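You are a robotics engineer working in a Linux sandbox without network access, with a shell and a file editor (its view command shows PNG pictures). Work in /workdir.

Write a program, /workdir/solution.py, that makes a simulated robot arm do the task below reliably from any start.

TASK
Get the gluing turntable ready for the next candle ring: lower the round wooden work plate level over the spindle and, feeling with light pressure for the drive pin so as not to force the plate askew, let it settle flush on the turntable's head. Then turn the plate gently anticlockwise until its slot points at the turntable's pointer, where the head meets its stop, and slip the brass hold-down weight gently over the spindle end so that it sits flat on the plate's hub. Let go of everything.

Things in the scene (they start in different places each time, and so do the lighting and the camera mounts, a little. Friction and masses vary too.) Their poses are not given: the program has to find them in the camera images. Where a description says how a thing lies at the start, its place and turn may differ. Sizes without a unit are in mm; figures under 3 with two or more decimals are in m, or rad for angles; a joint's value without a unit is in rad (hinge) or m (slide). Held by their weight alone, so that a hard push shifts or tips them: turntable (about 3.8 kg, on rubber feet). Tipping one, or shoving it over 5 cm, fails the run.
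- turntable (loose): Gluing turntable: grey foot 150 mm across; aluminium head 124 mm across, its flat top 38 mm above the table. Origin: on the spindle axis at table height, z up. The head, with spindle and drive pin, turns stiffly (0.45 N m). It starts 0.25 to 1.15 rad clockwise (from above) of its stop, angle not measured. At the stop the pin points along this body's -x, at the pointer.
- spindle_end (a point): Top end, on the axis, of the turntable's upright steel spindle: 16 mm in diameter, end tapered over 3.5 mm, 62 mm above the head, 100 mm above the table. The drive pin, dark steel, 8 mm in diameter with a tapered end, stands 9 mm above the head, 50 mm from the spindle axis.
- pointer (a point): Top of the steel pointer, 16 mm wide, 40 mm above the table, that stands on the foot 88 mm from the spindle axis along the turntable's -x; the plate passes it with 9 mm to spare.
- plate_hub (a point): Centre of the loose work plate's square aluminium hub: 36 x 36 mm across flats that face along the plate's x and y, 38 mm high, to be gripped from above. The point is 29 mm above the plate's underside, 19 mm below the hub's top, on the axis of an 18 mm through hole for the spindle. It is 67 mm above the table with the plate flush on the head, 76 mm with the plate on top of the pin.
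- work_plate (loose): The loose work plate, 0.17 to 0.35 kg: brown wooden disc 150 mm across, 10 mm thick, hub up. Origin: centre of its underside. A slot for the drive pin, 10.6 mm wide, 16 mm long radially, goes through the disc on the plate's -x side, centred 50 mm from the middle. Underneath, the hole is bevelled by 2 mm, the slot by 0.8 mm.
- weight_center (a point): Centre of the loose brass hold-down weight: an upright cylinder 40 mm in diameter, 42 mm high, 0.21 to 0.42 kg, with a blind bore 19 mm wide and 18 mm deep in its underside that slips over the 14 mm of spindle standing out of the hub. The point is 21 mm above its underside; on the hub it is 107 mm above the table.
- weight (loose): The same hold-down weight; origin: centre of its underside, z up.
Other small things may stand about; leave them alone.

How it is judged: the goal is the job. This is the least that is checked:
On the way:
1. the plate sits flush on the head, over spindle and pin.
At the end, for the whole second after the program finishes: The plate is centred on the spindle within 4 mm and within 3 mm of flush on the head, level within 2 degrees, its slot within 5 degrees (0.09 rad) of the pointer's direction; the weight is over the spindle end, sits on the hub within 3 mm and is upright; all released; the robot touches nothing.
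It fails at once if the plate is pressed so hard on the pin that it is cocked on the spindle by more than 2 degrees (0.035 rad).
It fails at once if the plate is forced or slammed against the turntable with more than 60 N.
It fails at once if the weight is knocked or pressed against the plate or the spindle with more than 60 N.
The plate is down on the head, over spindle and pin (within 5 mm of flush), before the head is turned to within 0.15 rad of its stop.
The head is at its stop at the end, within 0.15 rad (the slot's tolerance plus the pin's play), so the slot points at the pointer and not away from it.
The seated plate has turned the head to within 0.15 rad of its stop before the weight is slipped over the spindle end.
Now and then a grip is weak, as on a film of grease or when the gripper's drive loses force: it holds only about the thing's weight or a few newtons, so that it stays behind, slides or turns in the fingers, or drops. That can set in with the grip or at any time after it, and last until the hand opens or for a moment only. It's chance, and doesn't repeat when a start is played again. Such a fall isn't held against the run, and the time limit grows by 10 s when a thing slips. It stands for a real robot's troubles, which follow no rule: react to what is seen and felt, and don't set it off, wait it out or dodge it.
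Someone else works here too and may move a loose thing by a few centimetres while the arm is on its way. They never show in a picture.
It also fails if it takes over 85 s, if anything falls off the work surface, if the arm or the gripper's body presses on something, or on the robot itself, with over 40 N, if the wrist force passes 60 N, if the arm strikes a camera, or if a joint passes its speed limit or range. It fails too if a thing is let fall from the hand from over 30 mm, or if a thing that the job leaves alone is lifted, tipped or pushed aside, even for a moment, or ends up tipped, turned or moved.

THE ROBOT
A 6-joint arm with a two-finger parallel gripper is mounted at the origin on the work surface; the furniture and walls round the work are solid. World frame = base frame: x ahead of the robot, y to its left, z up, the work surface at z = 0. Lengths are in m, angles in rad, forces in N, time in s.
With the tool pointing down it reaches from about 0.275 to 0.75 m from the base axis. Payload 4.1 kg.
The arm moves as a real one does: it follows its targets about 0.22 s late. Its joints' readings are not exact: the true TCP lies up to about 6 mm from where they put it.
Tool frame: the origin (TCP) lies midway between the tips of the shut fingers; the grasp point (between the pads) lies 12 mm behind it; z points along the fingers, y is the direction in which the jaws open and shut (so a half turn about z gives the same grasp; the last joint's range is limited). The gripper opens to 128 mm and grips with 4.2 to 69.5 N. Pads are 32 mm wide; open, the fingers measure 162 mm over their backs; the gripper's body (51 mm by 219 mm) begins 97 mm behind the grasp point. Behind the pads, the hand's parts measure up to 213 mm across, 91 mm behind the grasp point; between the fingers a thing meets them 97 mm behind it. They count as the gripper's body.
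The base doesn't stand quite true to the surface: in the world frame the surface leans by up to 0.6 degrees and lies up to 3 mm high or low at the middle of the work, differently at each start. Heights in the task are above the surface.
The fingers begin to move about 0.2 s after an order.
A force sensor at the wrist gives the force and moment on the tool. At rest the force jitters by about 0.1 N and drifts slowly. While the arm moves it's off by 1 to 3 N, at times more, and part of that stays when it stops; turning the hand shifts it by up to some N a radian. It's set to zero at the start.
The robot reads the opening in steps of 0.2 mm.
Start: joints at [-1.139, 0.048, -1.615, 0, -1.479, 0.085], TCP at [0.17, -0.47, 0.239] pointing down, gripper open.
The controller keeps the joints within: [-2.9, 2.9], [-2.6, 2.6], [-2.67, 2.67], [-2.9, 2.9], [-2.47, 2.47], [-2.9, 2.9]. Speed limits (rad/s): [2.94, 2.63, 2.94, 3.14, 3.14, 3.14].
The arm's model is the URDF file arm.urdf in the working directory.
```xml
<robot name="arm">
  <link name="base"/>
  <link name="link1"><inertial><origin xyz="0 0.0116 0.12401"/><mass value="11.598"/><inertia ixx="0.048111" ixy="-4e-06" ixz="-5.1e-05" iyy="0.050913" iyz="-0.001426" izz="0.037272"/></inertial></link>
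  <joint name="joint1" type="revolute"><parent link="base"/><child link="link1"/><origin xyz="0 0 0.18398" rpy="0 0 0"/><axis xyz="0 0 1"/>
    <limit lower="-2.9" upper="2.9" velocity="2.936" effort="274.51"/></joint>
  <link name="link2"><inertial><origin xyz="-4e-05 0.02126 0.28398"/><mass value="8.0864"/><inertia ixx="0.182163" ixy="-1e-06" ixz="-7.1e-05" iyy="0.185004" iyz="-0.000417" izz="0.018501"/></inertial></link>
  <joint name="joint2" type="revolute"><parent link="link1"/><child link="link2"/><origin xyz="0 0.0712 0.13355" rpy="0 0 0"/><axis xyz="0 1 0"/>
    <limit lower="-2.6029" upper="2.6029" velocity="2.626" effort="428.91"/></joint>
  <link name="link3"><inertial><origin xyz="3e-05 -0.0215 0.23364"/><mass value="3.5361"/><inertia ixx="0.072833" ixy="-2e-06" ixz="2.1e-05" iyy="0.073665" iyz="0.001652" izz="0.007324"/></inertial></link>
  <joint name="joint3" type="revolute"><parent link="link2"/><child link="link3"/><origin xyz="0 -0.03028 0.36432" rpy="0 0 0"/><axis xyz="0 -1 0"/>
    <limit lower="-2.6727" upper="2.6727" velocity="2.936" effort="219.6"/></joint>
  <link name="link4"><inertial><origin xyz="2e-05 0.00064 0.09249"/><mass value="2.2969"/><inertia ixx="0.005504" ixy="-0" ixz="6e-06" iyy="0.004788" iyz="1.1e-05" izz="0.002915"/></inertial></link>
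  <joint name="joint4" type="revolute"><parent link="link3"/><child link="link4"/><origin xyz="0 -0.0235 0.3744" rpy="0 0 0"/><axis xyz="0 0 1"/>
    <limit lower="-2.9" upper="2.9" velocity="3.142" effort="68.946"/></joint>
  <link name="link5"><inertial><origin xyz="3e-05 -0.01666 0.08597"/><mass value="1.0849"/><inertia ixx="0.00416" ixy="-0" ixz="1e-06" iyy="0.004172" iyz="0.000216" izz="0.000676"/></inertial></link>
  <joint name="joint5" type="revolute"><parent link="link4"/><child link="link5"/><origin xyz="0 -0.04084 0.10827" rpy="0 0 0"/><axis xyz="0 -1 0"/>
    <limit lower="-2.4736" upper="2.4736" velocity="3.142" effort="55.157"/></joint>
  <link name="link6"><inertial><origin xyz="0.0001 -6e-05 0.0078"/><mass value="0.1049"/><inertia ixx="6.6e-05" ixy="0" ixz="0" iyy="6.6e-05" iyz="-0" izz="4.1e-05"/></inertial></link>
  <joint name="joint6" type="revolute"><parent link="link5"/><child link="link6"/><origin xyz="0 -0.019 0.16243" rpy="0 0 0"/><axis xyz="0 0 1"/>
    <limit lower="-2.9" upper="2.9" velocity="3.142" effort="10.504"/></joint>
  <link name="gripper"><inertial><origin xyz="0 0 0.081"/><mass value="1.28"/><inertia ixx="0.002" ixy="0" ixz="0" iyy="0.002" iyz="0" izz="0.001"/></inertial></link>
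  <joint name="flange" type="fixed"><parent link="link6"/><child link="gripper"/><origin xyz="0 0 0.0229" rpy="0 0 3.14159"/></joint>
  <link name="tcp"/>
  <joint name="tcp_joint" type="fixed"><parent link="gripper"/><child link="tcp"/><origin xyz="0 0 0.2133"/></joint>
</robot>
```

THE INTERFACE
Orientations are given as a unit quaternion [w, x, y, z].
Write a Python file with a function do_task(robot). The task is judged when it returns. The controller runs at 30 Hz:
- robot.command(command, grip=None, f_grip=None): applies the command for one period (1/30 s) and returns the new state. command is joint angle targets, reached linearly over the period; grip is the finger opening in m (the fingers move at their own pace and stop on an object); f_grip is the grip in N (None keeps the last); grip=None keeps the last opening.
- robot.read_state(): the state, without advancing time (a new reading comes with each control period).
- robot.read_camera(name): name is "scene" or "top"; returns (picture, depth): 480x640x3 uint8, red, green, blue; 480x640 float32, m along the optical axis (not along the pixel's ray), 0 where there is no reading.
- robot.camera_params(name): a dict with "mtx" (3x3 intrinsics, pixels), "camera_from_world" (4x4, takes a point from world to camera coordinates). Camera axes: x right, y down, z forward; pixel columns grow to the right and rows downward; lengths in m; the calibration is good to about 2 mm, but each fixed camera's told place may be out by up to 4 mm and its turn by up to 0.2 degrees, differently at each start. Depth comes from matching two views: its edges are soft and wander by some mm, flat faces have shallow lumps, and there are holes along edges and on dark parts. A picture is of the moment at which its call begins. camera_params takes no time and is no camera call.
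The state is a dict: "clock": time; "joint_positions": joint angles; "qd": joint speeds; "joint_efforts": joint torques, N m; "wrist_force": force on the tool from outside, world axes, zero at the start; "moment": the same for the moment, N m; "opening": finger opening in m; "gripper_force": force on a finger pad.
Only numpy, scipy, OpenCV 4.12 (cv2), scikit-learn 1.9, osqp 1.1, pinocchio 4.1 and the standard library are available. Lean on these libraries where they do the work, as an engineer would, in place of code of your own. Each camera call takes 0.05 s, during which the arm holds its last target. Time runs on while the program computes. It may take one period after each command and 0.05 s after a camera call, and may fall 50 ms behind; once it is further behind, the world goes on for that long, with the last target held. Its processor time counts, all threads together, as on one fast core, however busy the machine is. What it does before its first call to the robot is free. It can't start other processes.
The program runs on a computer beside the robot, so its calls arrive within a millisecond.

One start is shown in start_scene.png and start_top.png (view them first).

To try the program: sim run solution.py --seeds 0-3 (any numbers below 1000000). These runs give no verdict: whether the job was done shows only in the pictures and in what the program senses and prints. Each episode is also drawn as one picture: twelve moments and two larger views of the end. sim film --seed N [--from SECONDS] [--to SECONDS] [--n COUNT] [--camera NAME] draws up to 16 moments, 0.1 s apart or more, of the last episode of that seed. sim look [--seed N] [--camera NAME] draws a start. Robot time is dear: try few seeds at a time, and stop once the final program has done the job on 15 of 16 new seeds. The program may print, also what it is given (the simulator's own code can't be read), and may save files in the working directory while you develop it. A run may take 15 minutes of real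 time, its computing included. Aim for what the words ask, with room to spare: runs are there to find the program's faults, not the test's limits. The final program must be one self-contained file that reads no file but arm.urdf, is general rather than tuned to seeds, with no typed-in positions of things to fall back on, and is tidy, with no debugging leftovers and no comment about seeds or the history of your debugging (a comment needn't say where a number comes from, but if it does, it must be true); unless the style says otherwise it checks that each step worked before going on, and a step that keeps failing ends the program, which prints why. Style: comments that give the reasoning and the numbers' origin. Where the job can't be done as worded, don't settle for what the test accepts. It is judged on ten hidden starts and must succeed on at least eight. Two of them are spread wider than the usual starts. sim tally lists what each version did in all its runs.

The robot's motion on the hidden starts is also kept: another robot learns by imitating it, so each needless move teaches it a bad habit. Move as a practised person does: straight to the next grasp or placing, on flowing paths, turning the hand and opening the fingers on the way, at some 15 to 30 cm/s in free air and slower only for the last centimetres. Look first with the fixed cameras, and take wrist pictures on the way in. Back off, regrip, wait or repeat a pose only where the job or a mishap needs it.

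View /workdir/start_scene.png

View /workdir/start_top.png

```bash
cd /workdir; ls -la; sim --help; cat arm.urdf | head -5; nproc; python -V; python -c "import matplotlib"
```

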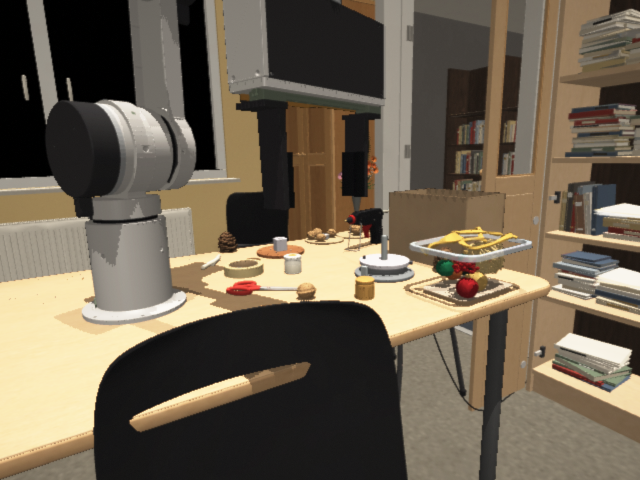

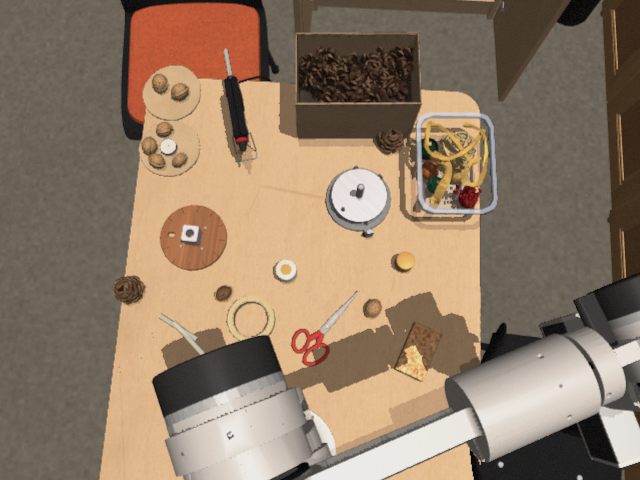

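```text
total 816
drwxr-xr-x  3 agent agent   4096 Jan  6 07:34 .
drwxr-xr-x 23 root  root    4096 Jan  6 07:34 ..
-rw-r--r--  1 agent agent   3057 Jan  1  1970 arm.urdf
drwxr-xr-x  2 agent agent   4096 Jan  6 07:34 pics
-rw-r--r--  1 agent agent 366115 Jan  1  1970 start_scene.png
-rw-r--r--  1 agent agent 450559 Jan  1  1970 start_top.png
usage: sim [-h] {run,look,film,tally} ...

positional arguments:
  {run,look,film,tally}

options:
  -h, --help            show this help message and exit
<robot name="arm">
  <link name="base"/>
  <link name="link1"><inertial><origin xyz="0 0.0116 0.12401"/><mass value="11.598"/><inertia ixx="0.048111" ixy="-4e-06" ixz="-5.1e-05" iyy="0.050913" iyz="-0.001426" izz="0.037272"/></inertial></link>
  <joint name="joint1" type="revolute"><parent link="base"/><child link="link1"/><origin xyz="0 0 0.18398" rpy="0 0 0"/><axis xyz="0 0 1"/>
    <limit lower="-2.9" upper="2.9" velocity="2.936" effort="274.51"/></joint>
4
Python 3.13.15
Traceback (most recent call last):
  File "<string>", line 1, in <module>
    import matplotlib
ModuleNotFoundError: No module named 'matplotlib'
```

```bash
cd /workdir; sim run --help; sim look --help; sim film --help; mkdir -p data; cat > grab.py <<'E'
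import numpy as np, pickle, time, os
def do_task(robot):
    d={}
    for c in ("top","scene"):
        d[c]=[robot.read_camera(c) for _ in range(3)]
        d[c+"_p"]=robot.camera_params(c)
    d["s"]=robot.read_state()
    print(d["s"],d["top_p"],d["scene_p"])
    pickle.dump(d,open("data/g%d.pkl"%(time.time_ns()),"wb"))
E
time sim run grab.py --seeds 0-3; ls data pics
```

```text
usage: sim run [-h] [--seeds SEEDS] [--film] program

positional arguments:
  program

options:
  -h, --help     show this help message and exit
  --seeds SEEDS
  --film
usage: sim look [-h] [--seed SEED] [--camera CAMERA]

options:
  -h, --help       show this help message and exit
  --seed SEED
  --camera CAMERA
usage: sim film [-h] [--seed SEED] [--from START] [--to STOP] [--n N]
                [--camera CAMERA]

options:
  -h, --help       show this help message and exit
  --seed SEED
  --from START
  --to STOP
  --n N
  --camera CAMERA
seed 0: ran (1.6 s)
  peaks (forces smoothed over 0.04 s; joint_speed as a share of its limit): {'wrist_N': 0.03, 'joint_speed': 0.0}
  printed:
    {'clock': 0.3, 'joint_positions': array([-1.13907264e+00,  4.82037883e-02, -1.61559462e+00,  8.52752022e-05,
           -1.47896466e+00,  8.49000629e-02]), 'qd': array([-2.42981438e-04,  1.85077273e-03, -1.76810231e-04, -6.37497348e-04,
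           -8.68923336e-04,  9.19295315e-05]), 'joint_efforts': array([-1.09801372e-01, -3.63976851e+01,  3.03489275e+01, -1.39649894e+00,
            8.13232120e-02, -1.09802517e-03]), 'wrist_force': array([-0.05697762,  0.01582888, -0.02126734]), 'moment': array([ 0.00855719,  0.0098435 , -0.01072553]), 'gripper_force': 0.0, 'opening': 0.12852} {'mtx': array([[619.984443  ,   0.        , 317.19981827],
           [  0.        , 619.984443  , 238.17381135],
           [  0.        ,   0.        ,   1.        ]]), 'camera_from_world': array([[ 0.00399213, -0.9999877 , -0.00294301, -0.0255179 ],
           [-0.98050509, -0.00333614, -0.19646536,  0.45780603],
           [ 0.19645312,  0.00366995, -0.98050635,  1.31358677],
           [ 0.        ,  0.        ,  0.        ,  1.        ]])} {'mtx': array([[405.20706073,   0.        , 315.3392416 ],
           [  0.        , 405.20706073, 241.61722828],
           [  0.        ,   0.        ,   1.        ]]), 'camera_from_world': array([[ 0.84639617, -0.53150836, -0.0333524 , -0.38559393],
           [-0.12712684, -0.14083133, -0.98183772,  0.13422234],
           [ 0.51715789,  0.83526367, -0.18676808,  0.83948084],
           [ 0.        ,  0.        ,  0.        ,  1.        ]])}
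seed 1: ran (1.6 s)
  peaks (forces smoothed over 0.04 s; joint_speed as a share of its limit): {'wrist_N': 0.04, 'joint_speed': 0.0}
  printed:
    {'clock': 0.3, 'joint_positions': array([-1.13910976e+00,  4.85963068e-02, -1.61559055e+00,  6.51821942e-05,
           -1.47895930e+00,  8.49263570e-02]), 'qd': array([-1.89329461e-03,  8.72953065e-04,  1.59445168e-03,  3.95926545e-05,
            5.31254492e-05,  2.68392193e-04]), 'joint_efforts': array([ 2.36460874e-01, -3.23923537e+01,  3.03248459e+01, -1.36566354e+00,
            6.27045920e-02, -6.21263496e-03]), 'wrist_force': array([-0.07285965, -0.05707304,  0.01135827]), 'moment': array([-0.00279264,  0.00485009, -0.00875423]), 'gripper_force': 0.0, 'opening': 0.12852} {'mtx': array([[619.984443  ,   0.        , 317.19981827],
           [  0.        , 619.984443  , 238.17381135],
           [  0.        ,   0.        ,   1.        ]]), 'camera_from_world': array([[-0.01906683, -0.9998032 ,  0.00547794, -0.03546099],
           [-0.98624431,  0.01790794, -0.16432125,  0.42784521],
           [ 0.16419082, -0.00853568, -0.98639167,  1.32150022],
           [ 0.        ,  0.        ,  0.        ,  1.        ]])} {'mtx': array([[405.20706073,   0.        , 315.3392416 ],
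           [  0.        , 405.20706073, 241.61722828],
           [  0.        ,   0.        ,   1.        ]]), 'camera_from_world': array([[ 0.84286059, -0.53804995, -0.00939582, -0.40257177],
           [-0.11720252, -0.16650201, -0.97905089,  0.12776545],
           [ 0.52521386,  0.82630463, -0.20339879,  0.81374017],
           [ 0.        ,  0.        ,  0.        ,  1.        ]])}
seed 2: ran (1.6 s)
  peaks (forces smoothed over 0.04 s; joint_speed as a share of its limit): {'wrist_N': 0.02, 'joint_speed': 0.0}
  printed:
    {'clock': 0.3, 'joint_positions': array([-1.13914397e+00,  4.85718708e-02, -1.61559697e+00,  8.00943794e-05,
           -1.47895563e+00,  8.49008507e-02]), 'qd': array([ 1.00626041e-03,  3.06043461e-04,  6.96802168e-04, -7.96596613e-04,
           -1.32191929e-03, -2.44650258e-05]), 'joint_efforts': array([-1.93343166e-01, -3.22747733e+01,  3.03388224e+01, -1.41444764e+00,
            7.28566849e-02, -2.15969976e-03]), 'wrist_force': array([ 0.05136768, -0.07909366, -0.03192629]), 'moment': array([-0.00919552, -0.00609206, -0.01381253]), 'gripper_force': 0.0, 'opening': 0.12852} {'mtx': array([[619.984443  ,   0.        , 317.19981827],
           [  0.        , 619.984443  , 238.17381135],
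           [  0.        ,   0.        ,   1.        ]]), 'camera_from_world': array([[-0.02861503, -0.99948054, -0.01482654, -0.02310148],
           [-0.98087136,  0.03093315, -0.19218353,  0.44177259],
           [ 0.19254233,  0.00904359, -0.98124699,  1.33823415],
           [ 0.        ,  0.        ,  0.        ,  1.        ]])} {'mtx': array([[405.20706073,   0.        , 315.3392416 ],
           [  0.        , 405.20706073, 241.61722828],
           [  0.        ,   0.        ,   1.        ]]), 'camera_from_world': array([[ 0.84587901, -0.53336492,  0.00324967, -0.39477503],
           [-0.10292096, -0.16919745, -0.9801936 ,  0.11492048],
           [ 0.52335072,  0.82879074, -0.198015  ,  0.84273726],
           [ 0.        ,  0.        ,  0.        ,  1.        ]])}
seed 3: ran (1.6 s)
  peaks (forces smoothed over 0.04 s; joint_speed as a share of its limit): {'wrist_N': 0.04, 'joint_speed': 0.0}
  printed:
    {'clock': 0.3, 'joint_positions': array([-1.13909074e+00,  4.81892977e-02, -1.61450536e+00,  9.47456161e-05,
           -1.47895160e+00,  8.48800662e-02]), 'qd': array([-1.14065844e-03,  1.13202815e-03, -2.61862656e-05, -3.04857492e-04,
            1.84133565e-03, -9.94215498e-04]), 'joint_efforts': array([-3.08337952e-01, -3.67157711e+01,  3.22246524e+01, -1.44312007e+00,
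            5.21421762e-02,  5.21391769e-03]), 'wrist_force': array([-0.02972533,  0.0359241 , -0.05484782]), 'moment': array([ 0.00550765,  0.00174862, -0.00549427]), 'gripper_force': 0.0, 'opening': 0.12852} {'mtx': array([[619.984443  ,   0.        , 317.19981827],
           [  0.        , 619.984443  , 238.17381135],
           [  0.        ,   0.        ,   1.        ]]), 'camera_from_world': array([[-0.01231001, -0.99988246, -0.00913946, -0.0288063 ],
           [-0.98187596,  0.01381607, -0.1890204 ,  0.43907525],
           [ 0.18912445,  0.00664697, -0.98193063,  1.3305556 ],
           [ 0.        ,  0.        ,  0.        ,  1.        ]])} {'mtx': array([[405.20706073,   0.        , 315.3392416 ],
           [  0.        , 405.20706073, 241.61722828],
           [  0.        ,   0.        ,   1.        ]]), 'camera_from_world': array([[ 0.85626892, -0.51550921,  0.03246206, -0.38539372],
           [-0.07000274, -0.17808298, -0.98152232,  0.11470539],
           [ 0.51176474,  0.83817463, -0.18857398,  0.83389391],
           [ 0.        ,  0.        ,  0.        ,  1.        ]])}
4 run
data:
g1799220886613652493.pkl
g1799220886749211875.pkl
g1799220886921812092.pkl
g1799220887164352254.pkl

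pics:

real	0m10.221s
user	0m0.030s
sys	0m0.000s
```

```bash
cd /workdir; sim run grab.py --seeds 4-15 | grep -c ran; cat > v.py <<'E'
import pickle,glob,cv2,numpy as np
fs=sorted(glob.glob('data/g*.pkl'))
D=[pickle.load(open(f,'rb')) for f in fs]
ims=[d['top'][0][0][20:400,80:540,::-1] for d in D]
cv2.imwrite('a.png',np.vstack([np.hstack(ims[i*4:i*4+4]) for i in range(4)]))
ims=[d['scene'][0][0][170:350,150:610,::-1] for d in D]
cv2.imwrite('b.png',np.vstack([np.hstack(ims[i*4:i*4+4]) for i in range(4)]))
E
python v.py; ls pics
```

View /workdir/a.png

View /workdir/b.png

```text
12
```

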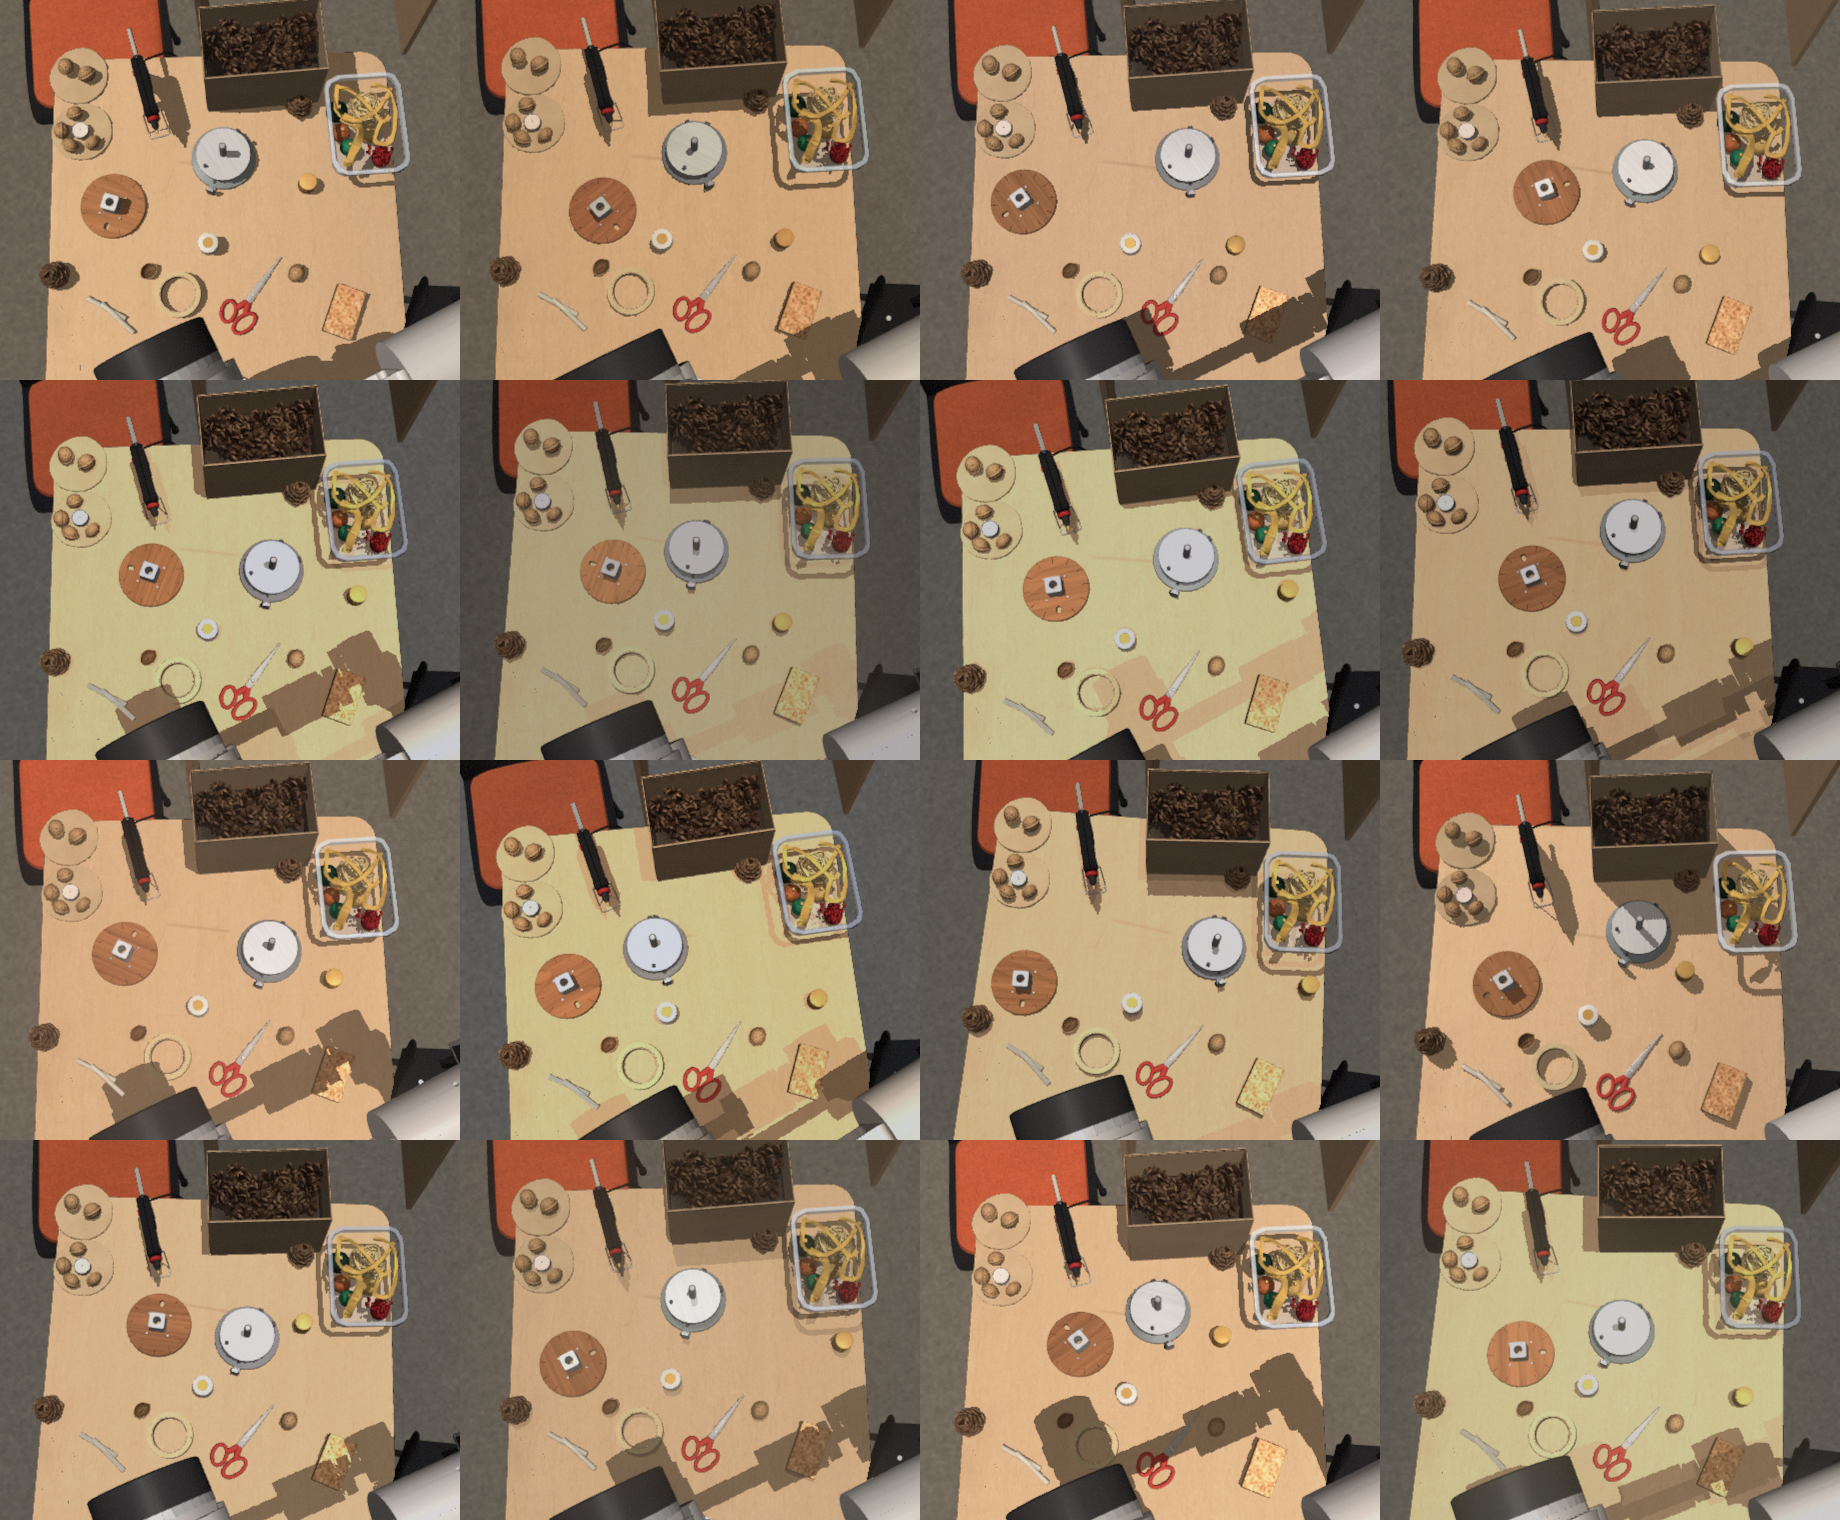

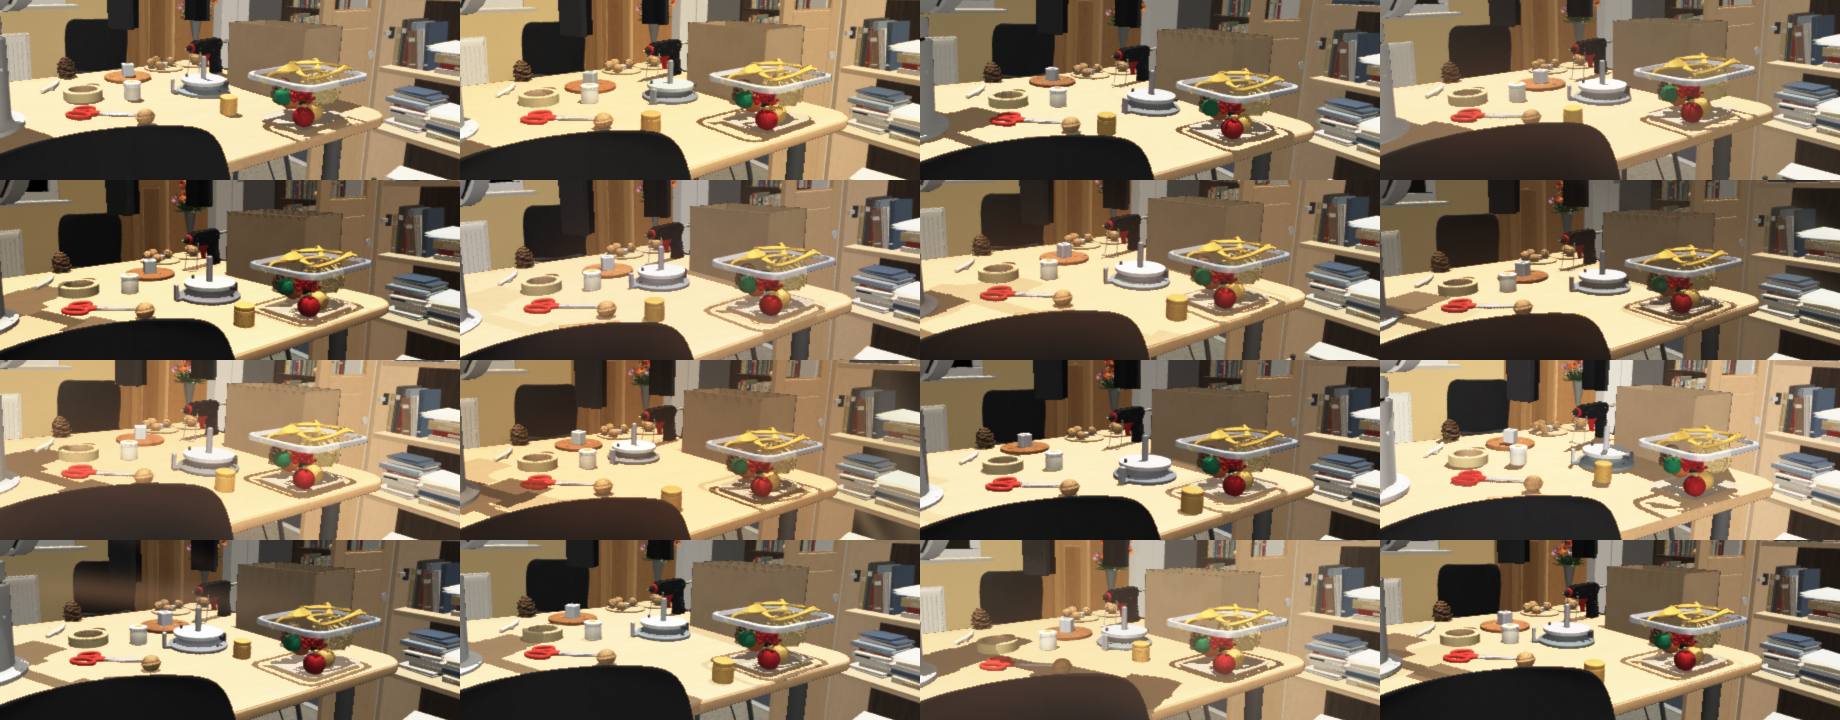

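```bash
cd /workdir; cat > v2.py <<'E'
import pickle,glob,cv2,numpy as np
fs=sorted(glob.glob('data/g*.pkl'))
D=[pickle.load(open(f,'rb')) for f in fs]
def cloud(dep,p):
    K=p['mtx'];T=np.linalg.inv(p['camera_from_world'])
    v,u=np.mgrid[:480,:640]
    P=np.stack([(u-K[0,2])/K[0,0]*dep,(v-K[1,2])/K[1,1]*dep,dep],-1)
    return P@T[:3,:3].T+T[:3,3]
rows=[]
for i in (0,11,10):
    d=D[i];im,dep=d['top'][0];P=cloud(dep,d['top_p'])
    h=cv2.applyColorMap(np.clip((P[...,2]+.01)/.12*255,0,255).astype(np.uint8),cv2.COLORMAP_TURBO);h[dep==0]=0
    s=np.s_[140:300,140:500]
    rows.append(np.hstack([cv2.resize(x[s],None,fx=2.7,fy=2.7,interpolation=cv2.INTER_CUBIC) for x in (im[...,::-1],h)]))
    print(np.std((d['top'][0][1]-d['top'][1][1])[250:300,250:270]),np.std(d['top'][0][0].astype(float)-d['top'][1][0]),np.std(P[200:220,240:260,2]))
cv2.imwrite('a.png',np.vstack(rows))
rows=[]
for i in (0,11,10):
    d=D[i];im,dep=d['scene'][0];P=cloud(dep,d['scene_p'])
    h=cv2.applyColorMap(np.clip((P[...,2]+.01)/.12*255,0,255).astype(np.uint8),cv2.COLORMAP_TURBO);h[dep==0]=0
    s=np.s_[215:325,230:470]
    rows.append(np.hstack([cv2.resize(x[s],None,fx=4,fy=4,interpolation=cv2.INTER_CUBIC) for x in (im[...,::-1],h)]))
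cv2.imwrite('b.png',np.vstack(rows))
print(np.linalg.inv(d['top_p']['camera_from_world']),np.linalg.inv(d['scene_p']['camera_from_world']))
E
python v2.py
```

View /workdir/a.png

View /workdir/b.png

```text
0.14038503 1.9926692218040105 0.003352505912305231
0.09801759 2.029207262107009 0.004037449313833224
0.13338406 2.074269708862407 0.12039010746004869
[[ 0.07958965 -0.97666674  0.19946821  0.17422451]
 [-0.99681009 -0.07916846  0.01009966 -0.03446609]
 [ 0.00592759 -0.19963575 -0.97985225  1.39608235]
 [ 0.          0.          0.          1.        ]] [[ 0.83975416 -0.10565636  0.53258772 -0.09110885]
 [-0.54291446 -0.14977279  0.82632439 -0.85358844]
 [-0.00753928 -0.98305892 -0.18313469  0.28491541]
 [ 0.          0.          0.          1.        ]]
```

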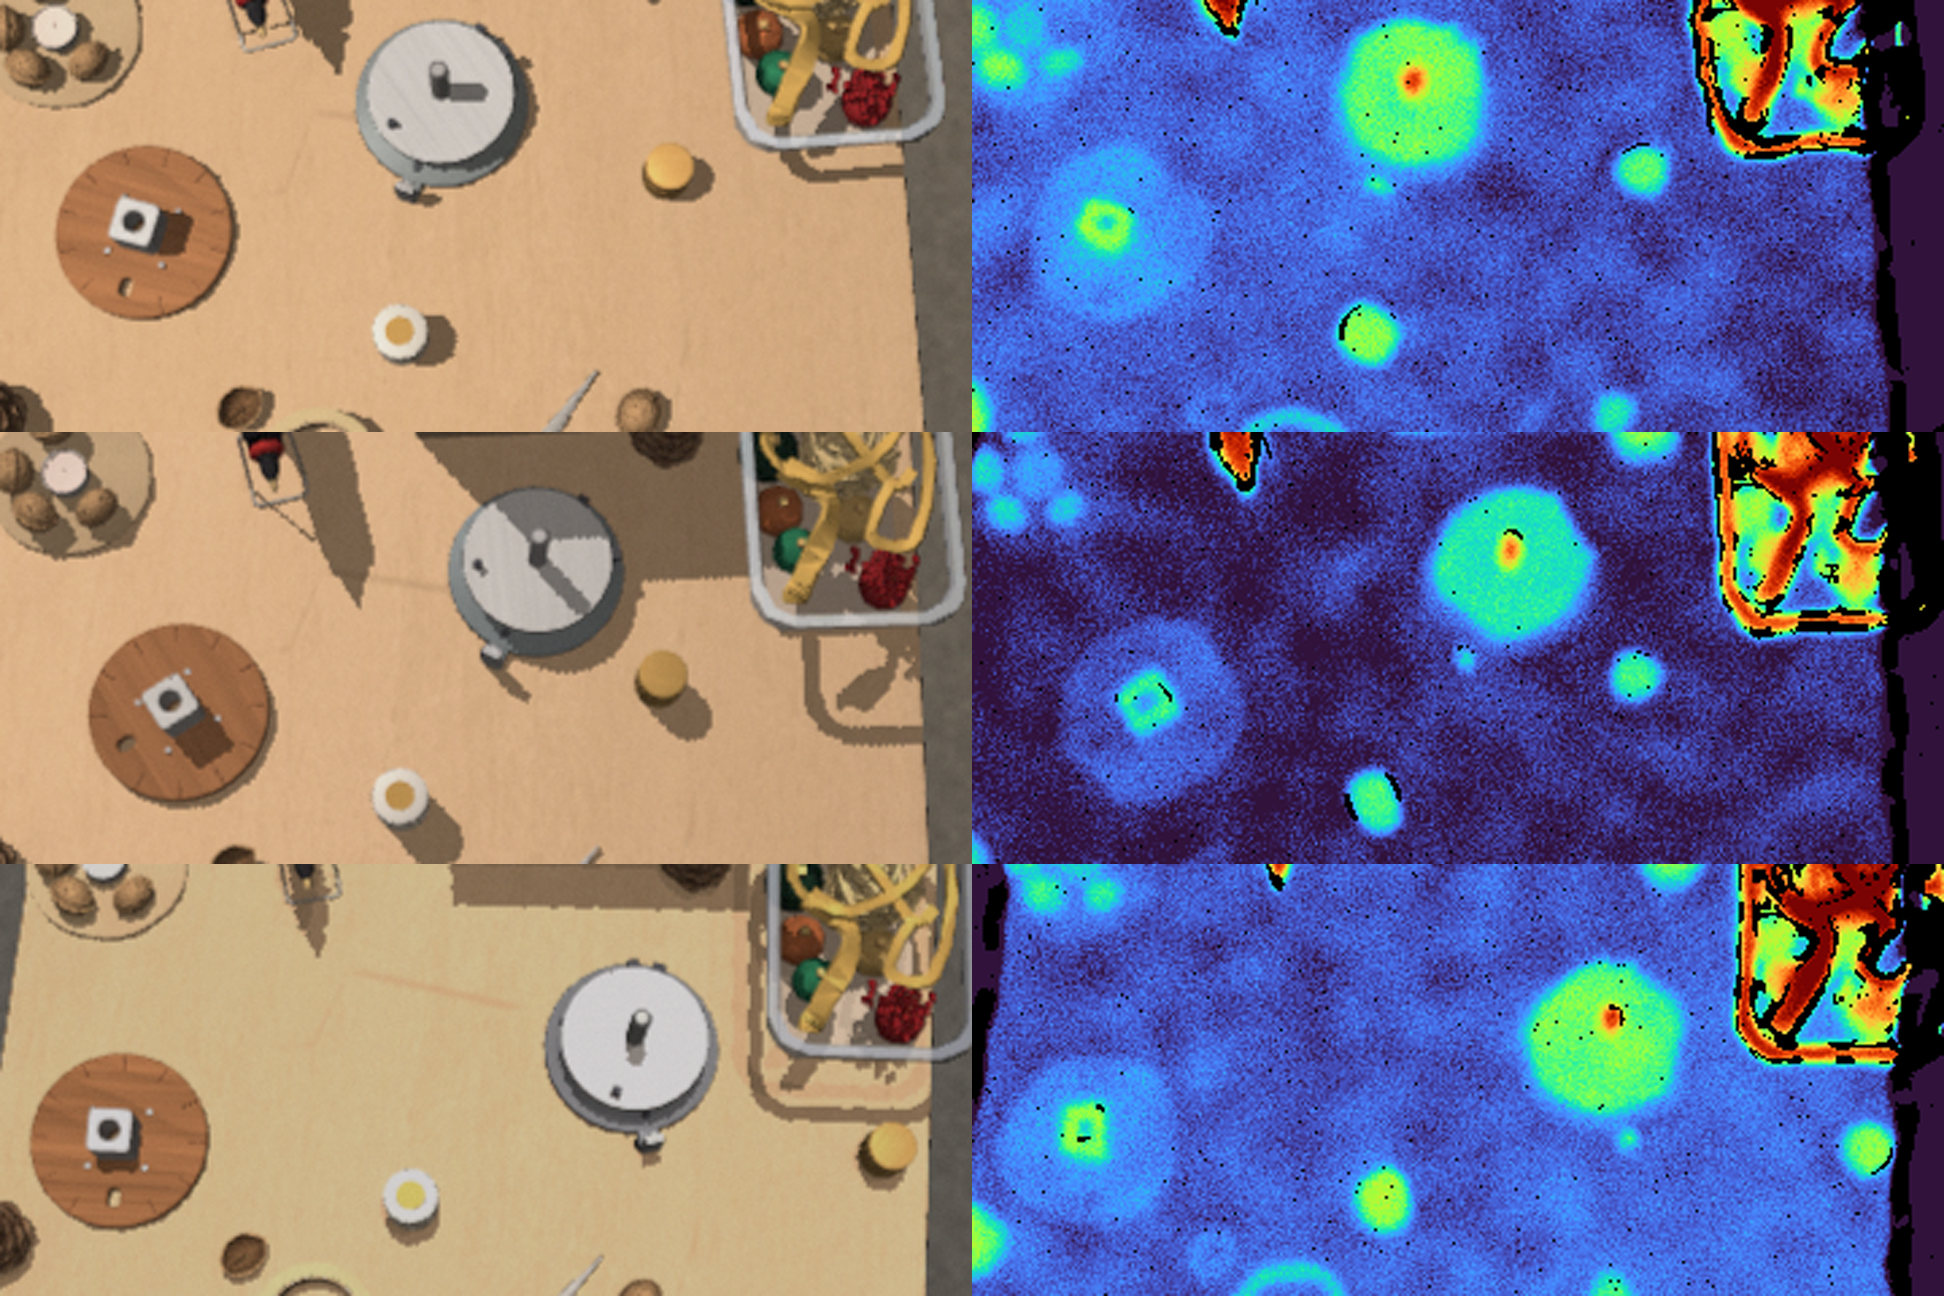

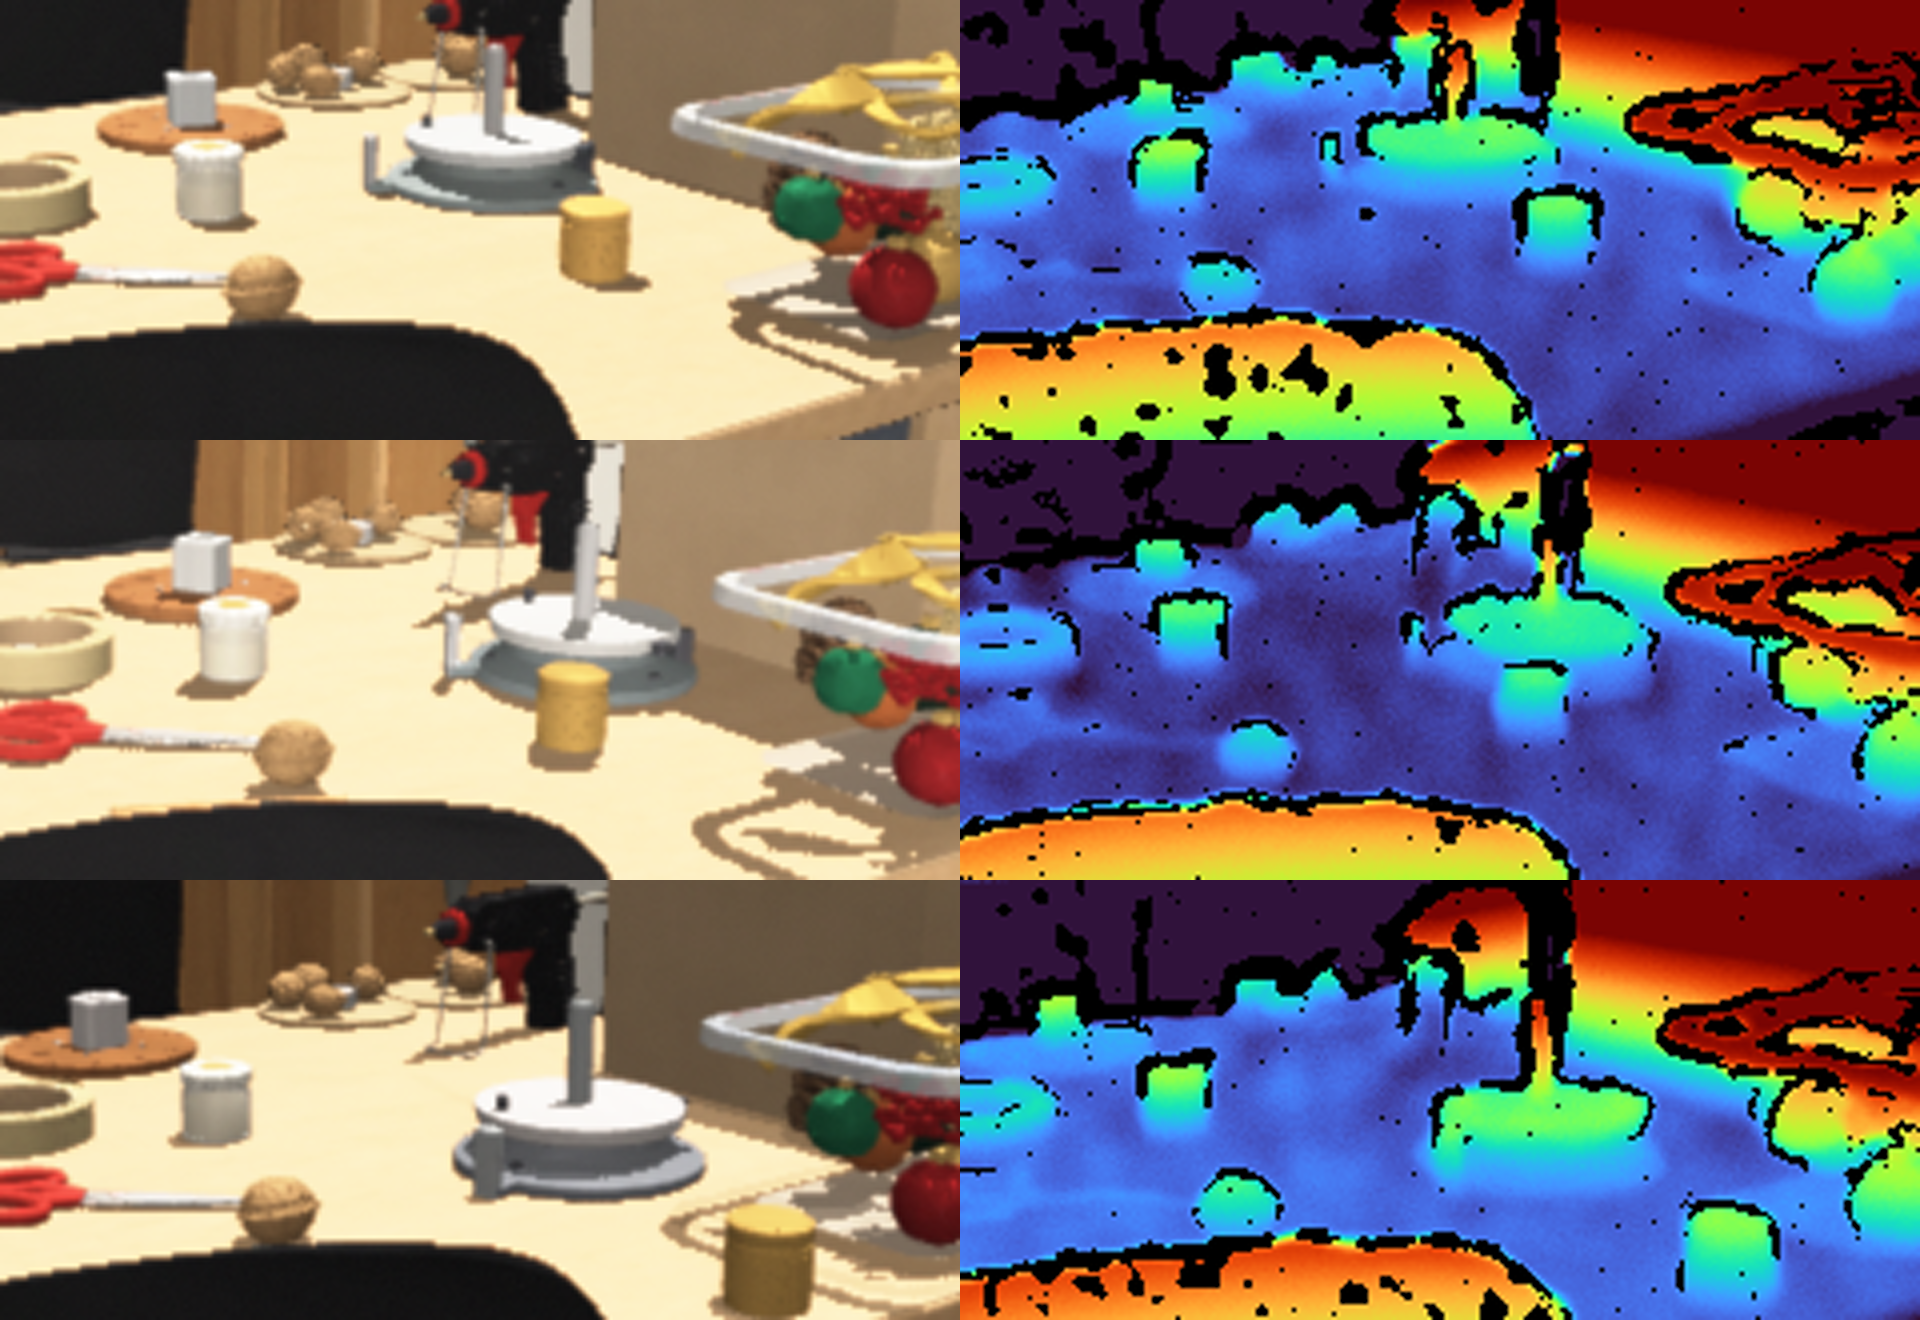

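```bash
cd /workdir; cat > v3.py <<'E'
import pickle,glob,cv2,numpy as np
from v2 import D,cloud
def ortho(im,p,c,z,half=.11,res=.0005):
    g=np.arange(-half,half,res); X,Y=np.meshgrid(-g,-g,indexing='ij')
    P=np.stack([X+c[0],Y+c[1],0*X+z],-1)@p['camera_from_world'][:3,:3].T+p['camera_from_world'][:3,3]
    uv=P@p['mtx'].T; uv=(uv[...,:2]/uv[...,2:]).astype(np.float32)
    return cv2.remap(im,uv[...,0],uv[...,1],cv2.INTER_CUBIC)
d=D[0]
P=cloud(d['top'][0][1],d['top_p'])
for n,(u,v) in dict(hub=(189,222),tt=(303,175),w=(388,203),jar=(288,263),basket=(418,190),basket2=(450,193),box=(340,100),gun=(225,100),gun2=(228,130),cone=(380,125),nut=(378,292)).items():
    print(n,P[v,u].round(3),d['top'][0][0][v,u])
m=(d['top'][0][1]>0)&(P[...,2]>.06)&(P[...,0]>.3)
H=np.zeros((120,200));i=((.9-P[m][:,0])/.005).astype(int);j=((.5-P[m][:,1])/.005).astype(int);k=(i>=0)&(i<120)&(j>=0)&(j<200)
np.maximum.at(H,(i[k],j[k]),P[m][k,2])
print((cv2.dilate(H,np.ones((4,4)))[::4,::5]*100).astype(int)[:25].tolist().__repr__().replace('],',']\n').replace(', 0',',  .').replace(',',''))
for dd in D:
    P=cloud(dd['top'][0][1],dd['top_p']);Q=P[(np.abs(P[...,2])<.02)&(dd['top'][0][1]>0)]
    for _ in range(4):
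        A=np.c_[Q[:,0]-.45,Q[:,1],np.ones(len(Q))];c=np.linalg.lstsq(A,Q[:,2],rcond=None)[0];r=Q[:,2]-A@c;Q=Q[np.abs(r)<.008]
    P=cloud(dd['scene'][0][1],dd['scene_p']);Q=P[(np.abs(P[...,2])<.02)&(dd['scene'][0][1]>0)&(P[...,0]<.8)&(np.abs(P[...,1])<.35)&(P[...,0]>.1)]
    for _ in range(4):
        A=np.c_[Q[:,0]-.45,Q[:,1],np.ones(len(Q))];c2=np.linalg.lstsq(A,Q[:,2],rcond=None)[0];r2=Q[:,2]-A@c2;Q=Q[np.abs(r2)<.004]
    print((c*1000).round(1),r.std().round(4),(c2*1000).round(1),r2.std().round(4))
E
python v3.py
```

```text
0.14038503 1.9926692218040105 0.003352505912305231
0.09801759 2.029207262107009 0.004037449313833224
0.13338406 2.074269708862407 0.12039010746004869
[[ 0.07958965 -0.97666674  0.19946821  0.17422451]
 [-0.99681009 -0.07916846  0.01009966 -0.03446609]
 [ 0.00592759 -0.19963575 -0.97985225  1.39608235]
 [ 0.          0.          0.          1.        ]] [[ 0.83975416 -0.10565636  0.53258772 -0.09110885]
 [-0.54291446 -0.14977279  0.82632439 -0.85358844]
 [-0.00753928 -0.98305892 -0.18313469  0.28491541]
 [ 0.          0.          0.          1.        ]]
hub [0.491 0.254 0.024] [61 57 57]
tt [ 0.581 -0.009  0.065] [56 53 51]
w [ 0.518 -0.198  0.037] [226 173 102]
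jar [0.387 0.03  0.045] [205 156  86]
basket [ 0.541 -0.265  0.056] [201 198 199]
basket2 [ 0.526 -0.331  0.079] [144 138 134]
box [ 0.713 -0.094  0.165] [60 50 38]
gun [0.741 0.157 0.122] [30 29 28]
gun2 [0.674 0.151 0.116] [29 26 24]
cone [ 0.698 -0.188  0.052] [91 69 51]
nut [ 0.318 -0.167  0.027] [160 121  84]
[[0  .  .  .  .  .  .  .  .  .  .  .  .  .  .  .  .  .  .  . 14 15 13 15 15 15 15 16 16 16 7  .  .  .  .  .  .  .  .  .]
 [0  .  .  .  .  .  .  .  .  .  .  .  .  .  .  .  .  .  . 17 17 17 18 18 18 17 17 17 17 17 8  .  .  .  .  .  .  .  .  .]
 [0  .  .  .  .  .  .  .  .  .  .  .  .  .  .  .  .  .  . 17 17 17 18 17 15 15 15 14 15 14  .  .  .  .  .  .  .  .  .  .]
 [0  .  .  .  .  .  .  .  .  .  .  .  .  .  .  .  .  .  . 15 16 15 16 15 16 16 16 14 15 14  .  .  .  .  .  .  .  .  .  .]
 [0  .  .  .  .  .  .  .  .  .  .  .  . 9  .  .  .  .  . 16 17 16 16 16 16 16 16 15 16 14  .  .  .  .  .  .  .  .  .  .]
 [0  .  .  .  .  .  .  .  .  .  .  . 10 12  .  .  .  .  . 16 16 16 16 16 17 15 16 16 15 15 7  .  .  .  .  .  .  .  .  .]
 [0  .  .  .  .  .  .  .  .  .  .  . 10 12 10  .  .  .  . 13 14 15 16 17 17 16 16 15 13 14 11  .  .  .  .  .  .  .  .  .]
 [0  .  .  .  .  .  .  .  .  .  .  . 10 13 12  .  .  .  . 12 12 15 16 17 18 17 16 15 13 15 13 8 9 9 9 8 7  .  .  .]
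 [0  .  .  .  .  .  .  .  .  .  .  .  . 12 12  .  .  .  . 15 15 16 16 16 16 17 17 16 16 17 13 10 9 9 10 9 7  .  .  .]
 [0  .  .  .  .  .  .  .  .  .  .  .  . 11 12  .  .  .  . 17 18 18 18 18 18 18 18 17 17 17 10 10 8 8 8 8  .  .  .  .]
 [0  .  .  .  .  .  .  .  .  .  .  .  . 10 13 6  .  .  . 17 18 16 6 16 14  .  . 6 6  . 9 8 11 11 9 9  .  .  .  .]
 [0  .  .  .  .  .  .  .  .  .  .  .  . 8 12 12  .  .  .  .  .  .  .  .  .  .  .  .  .  . 9 9 11 12 11 9 7  .  .  .]
 [0  .  .  .  .  .  .  .  .  .  .  .  .  . 11 11  .  .  .  .  .  .  .  .  .  .  .  .  .  . 9 10 9 12 12 8 7  .  .  .]
 [0  .  .  .  .  .  .  .  .  .  .  .  .  . 10  .  .  .  .  .  .  .  .  .  .  .  .  .  .  . 9 12 12 12 12 9  .  .  .  .]
 [0  .  .  .  .  .  .  .  .  .  .  .  .  .  .  .  .  .  .  .  .  .  .  .  .  .  .  .  .  . 9  . 12 8 10  .  .  .  .  .]
 [0  .  .  .  .  .  .  .  .  .  .  .  .  .  .  .  .  .  .  . 8 7  .  .  .  .  .  .  .  . 9 6 12 7 9 7  .  .  .  .]
 [0  .  .  .  .  .  .  .  .  .  .  .  .  .  .  .  .  .  .  . 9 7  .  .  .  .  .  .  .  . 9 7 12 9 10 9  .  .  .  .]
 [0  .  .  .  .  .  .  .  .  .  .  .  .  .  .  .  .  .  .  .  .  .  .  .  .  .  .  .  .  . 9 10 11  . 8 7  .  .  .  .]
 [0  .  .  .  .  .  .  .  .  .  .  .  .  .  .  .  .  .  .  .  .  .  .  .  .  .  .  .  .  . 9 9  . 7 7  .  .  .  .  .]
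 [0  .  .  .  .  .  .  .  .  .  .  .  .  .  .  .  .  .  .  .  .  .  .  .  .  .  .  .  .  .  . 9 9 9 8 8  .  .  .  .]
 [0  .  .  .  .  .  .  .  .  .  .  .  .  .  .  .  .  .  .  .  .  .  .  .  .  .  .  .  .  .  .  .  .  .  .  .  .  .  .  .]
 [0  .  .  .  .  .  .  .  .  .  .  .  .  .  .  .  .  .  .  .  .  .  .  .  .  .  .  .  .  .  .  .  .  .  .  .  .  .  .  .]
 [0  .  .  .  .  .  .  .  .  .  .  .  .  .  .  .  .  .  .  .  .  .  .  .  .  .  .  .  .  .  .  .  .  .  .  .  .  .  .  .]
 [0  .  .  .  .  .  .  .  .  .  .  .  .  .  .  .  .  .  .  .  .  .  .  .  .  .  .  .  .  .  .  .  .  .  .  .  .  .  .  .]
 [0  .  .  .  .  .  .  .  .  .  .  .  .  .  .  .  .  .  .  .  .  .  .  .  .  .  .  .  .  .  .  .  .  .  .  .  .  .  .  .]]
[ 4.2 10.3  2.1] 0.0035 [ 8.  14.1  3.6] 0.0017
[-7.3  2.2 -2.1] 0.0034 [-1.4  7.   1.3] 0.0016
[10.   1.4 -2.5] 0.0035 [16.1  3.6 -1.2] 0.0016
[1.9 6.2 2.6] 0.0035 [ 2.7 11.7  8.4] 0.0016
[-0.7  8.3  1.7] 0.0035 [4.4 5.4 2. ] 0.0016
[-6.2  1.9  3.4] 0.0035 [-3.9  4.2  6.6] 0.0017
[-6.8 -0.4 -2. ] 0.0034 [-3.8 -1.4  6.7] 0.0018
[10.6 10.4 -7.3] 0.0034 [ 7.4 10.7  1.5] 0.0016
[-6.4  7.9  6.5] 0.0036 [-3.4  7.2  5.6] 0.0016
[-3.4  0.9  0.5] 0.0035 [1.8 3.8 3.3] 0.0015
[-5.5 -4.1  3.8] 0.0035 [-6.  -0.2  5.2] 0.0017
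[ 2.9 -2.5 -6. ] 0.0034 [ 7.2  0.9 -1.4] 0.0016
[ 9.6 -2.   4.3] 0.0035 [11.6 -6.4  0.6] 0.0016
[-1.6  3.6  5.4] 0.0035 [1.  7.3 3.4] 0.0017
[ 4.2 -4.1 -0.4] 0.0034 [10.5  0.9  3.8] 0.0016
[ 0.7  9.6 -2.1] 0.0034 [ 7.6 12.3  1.5] 0.0016
```

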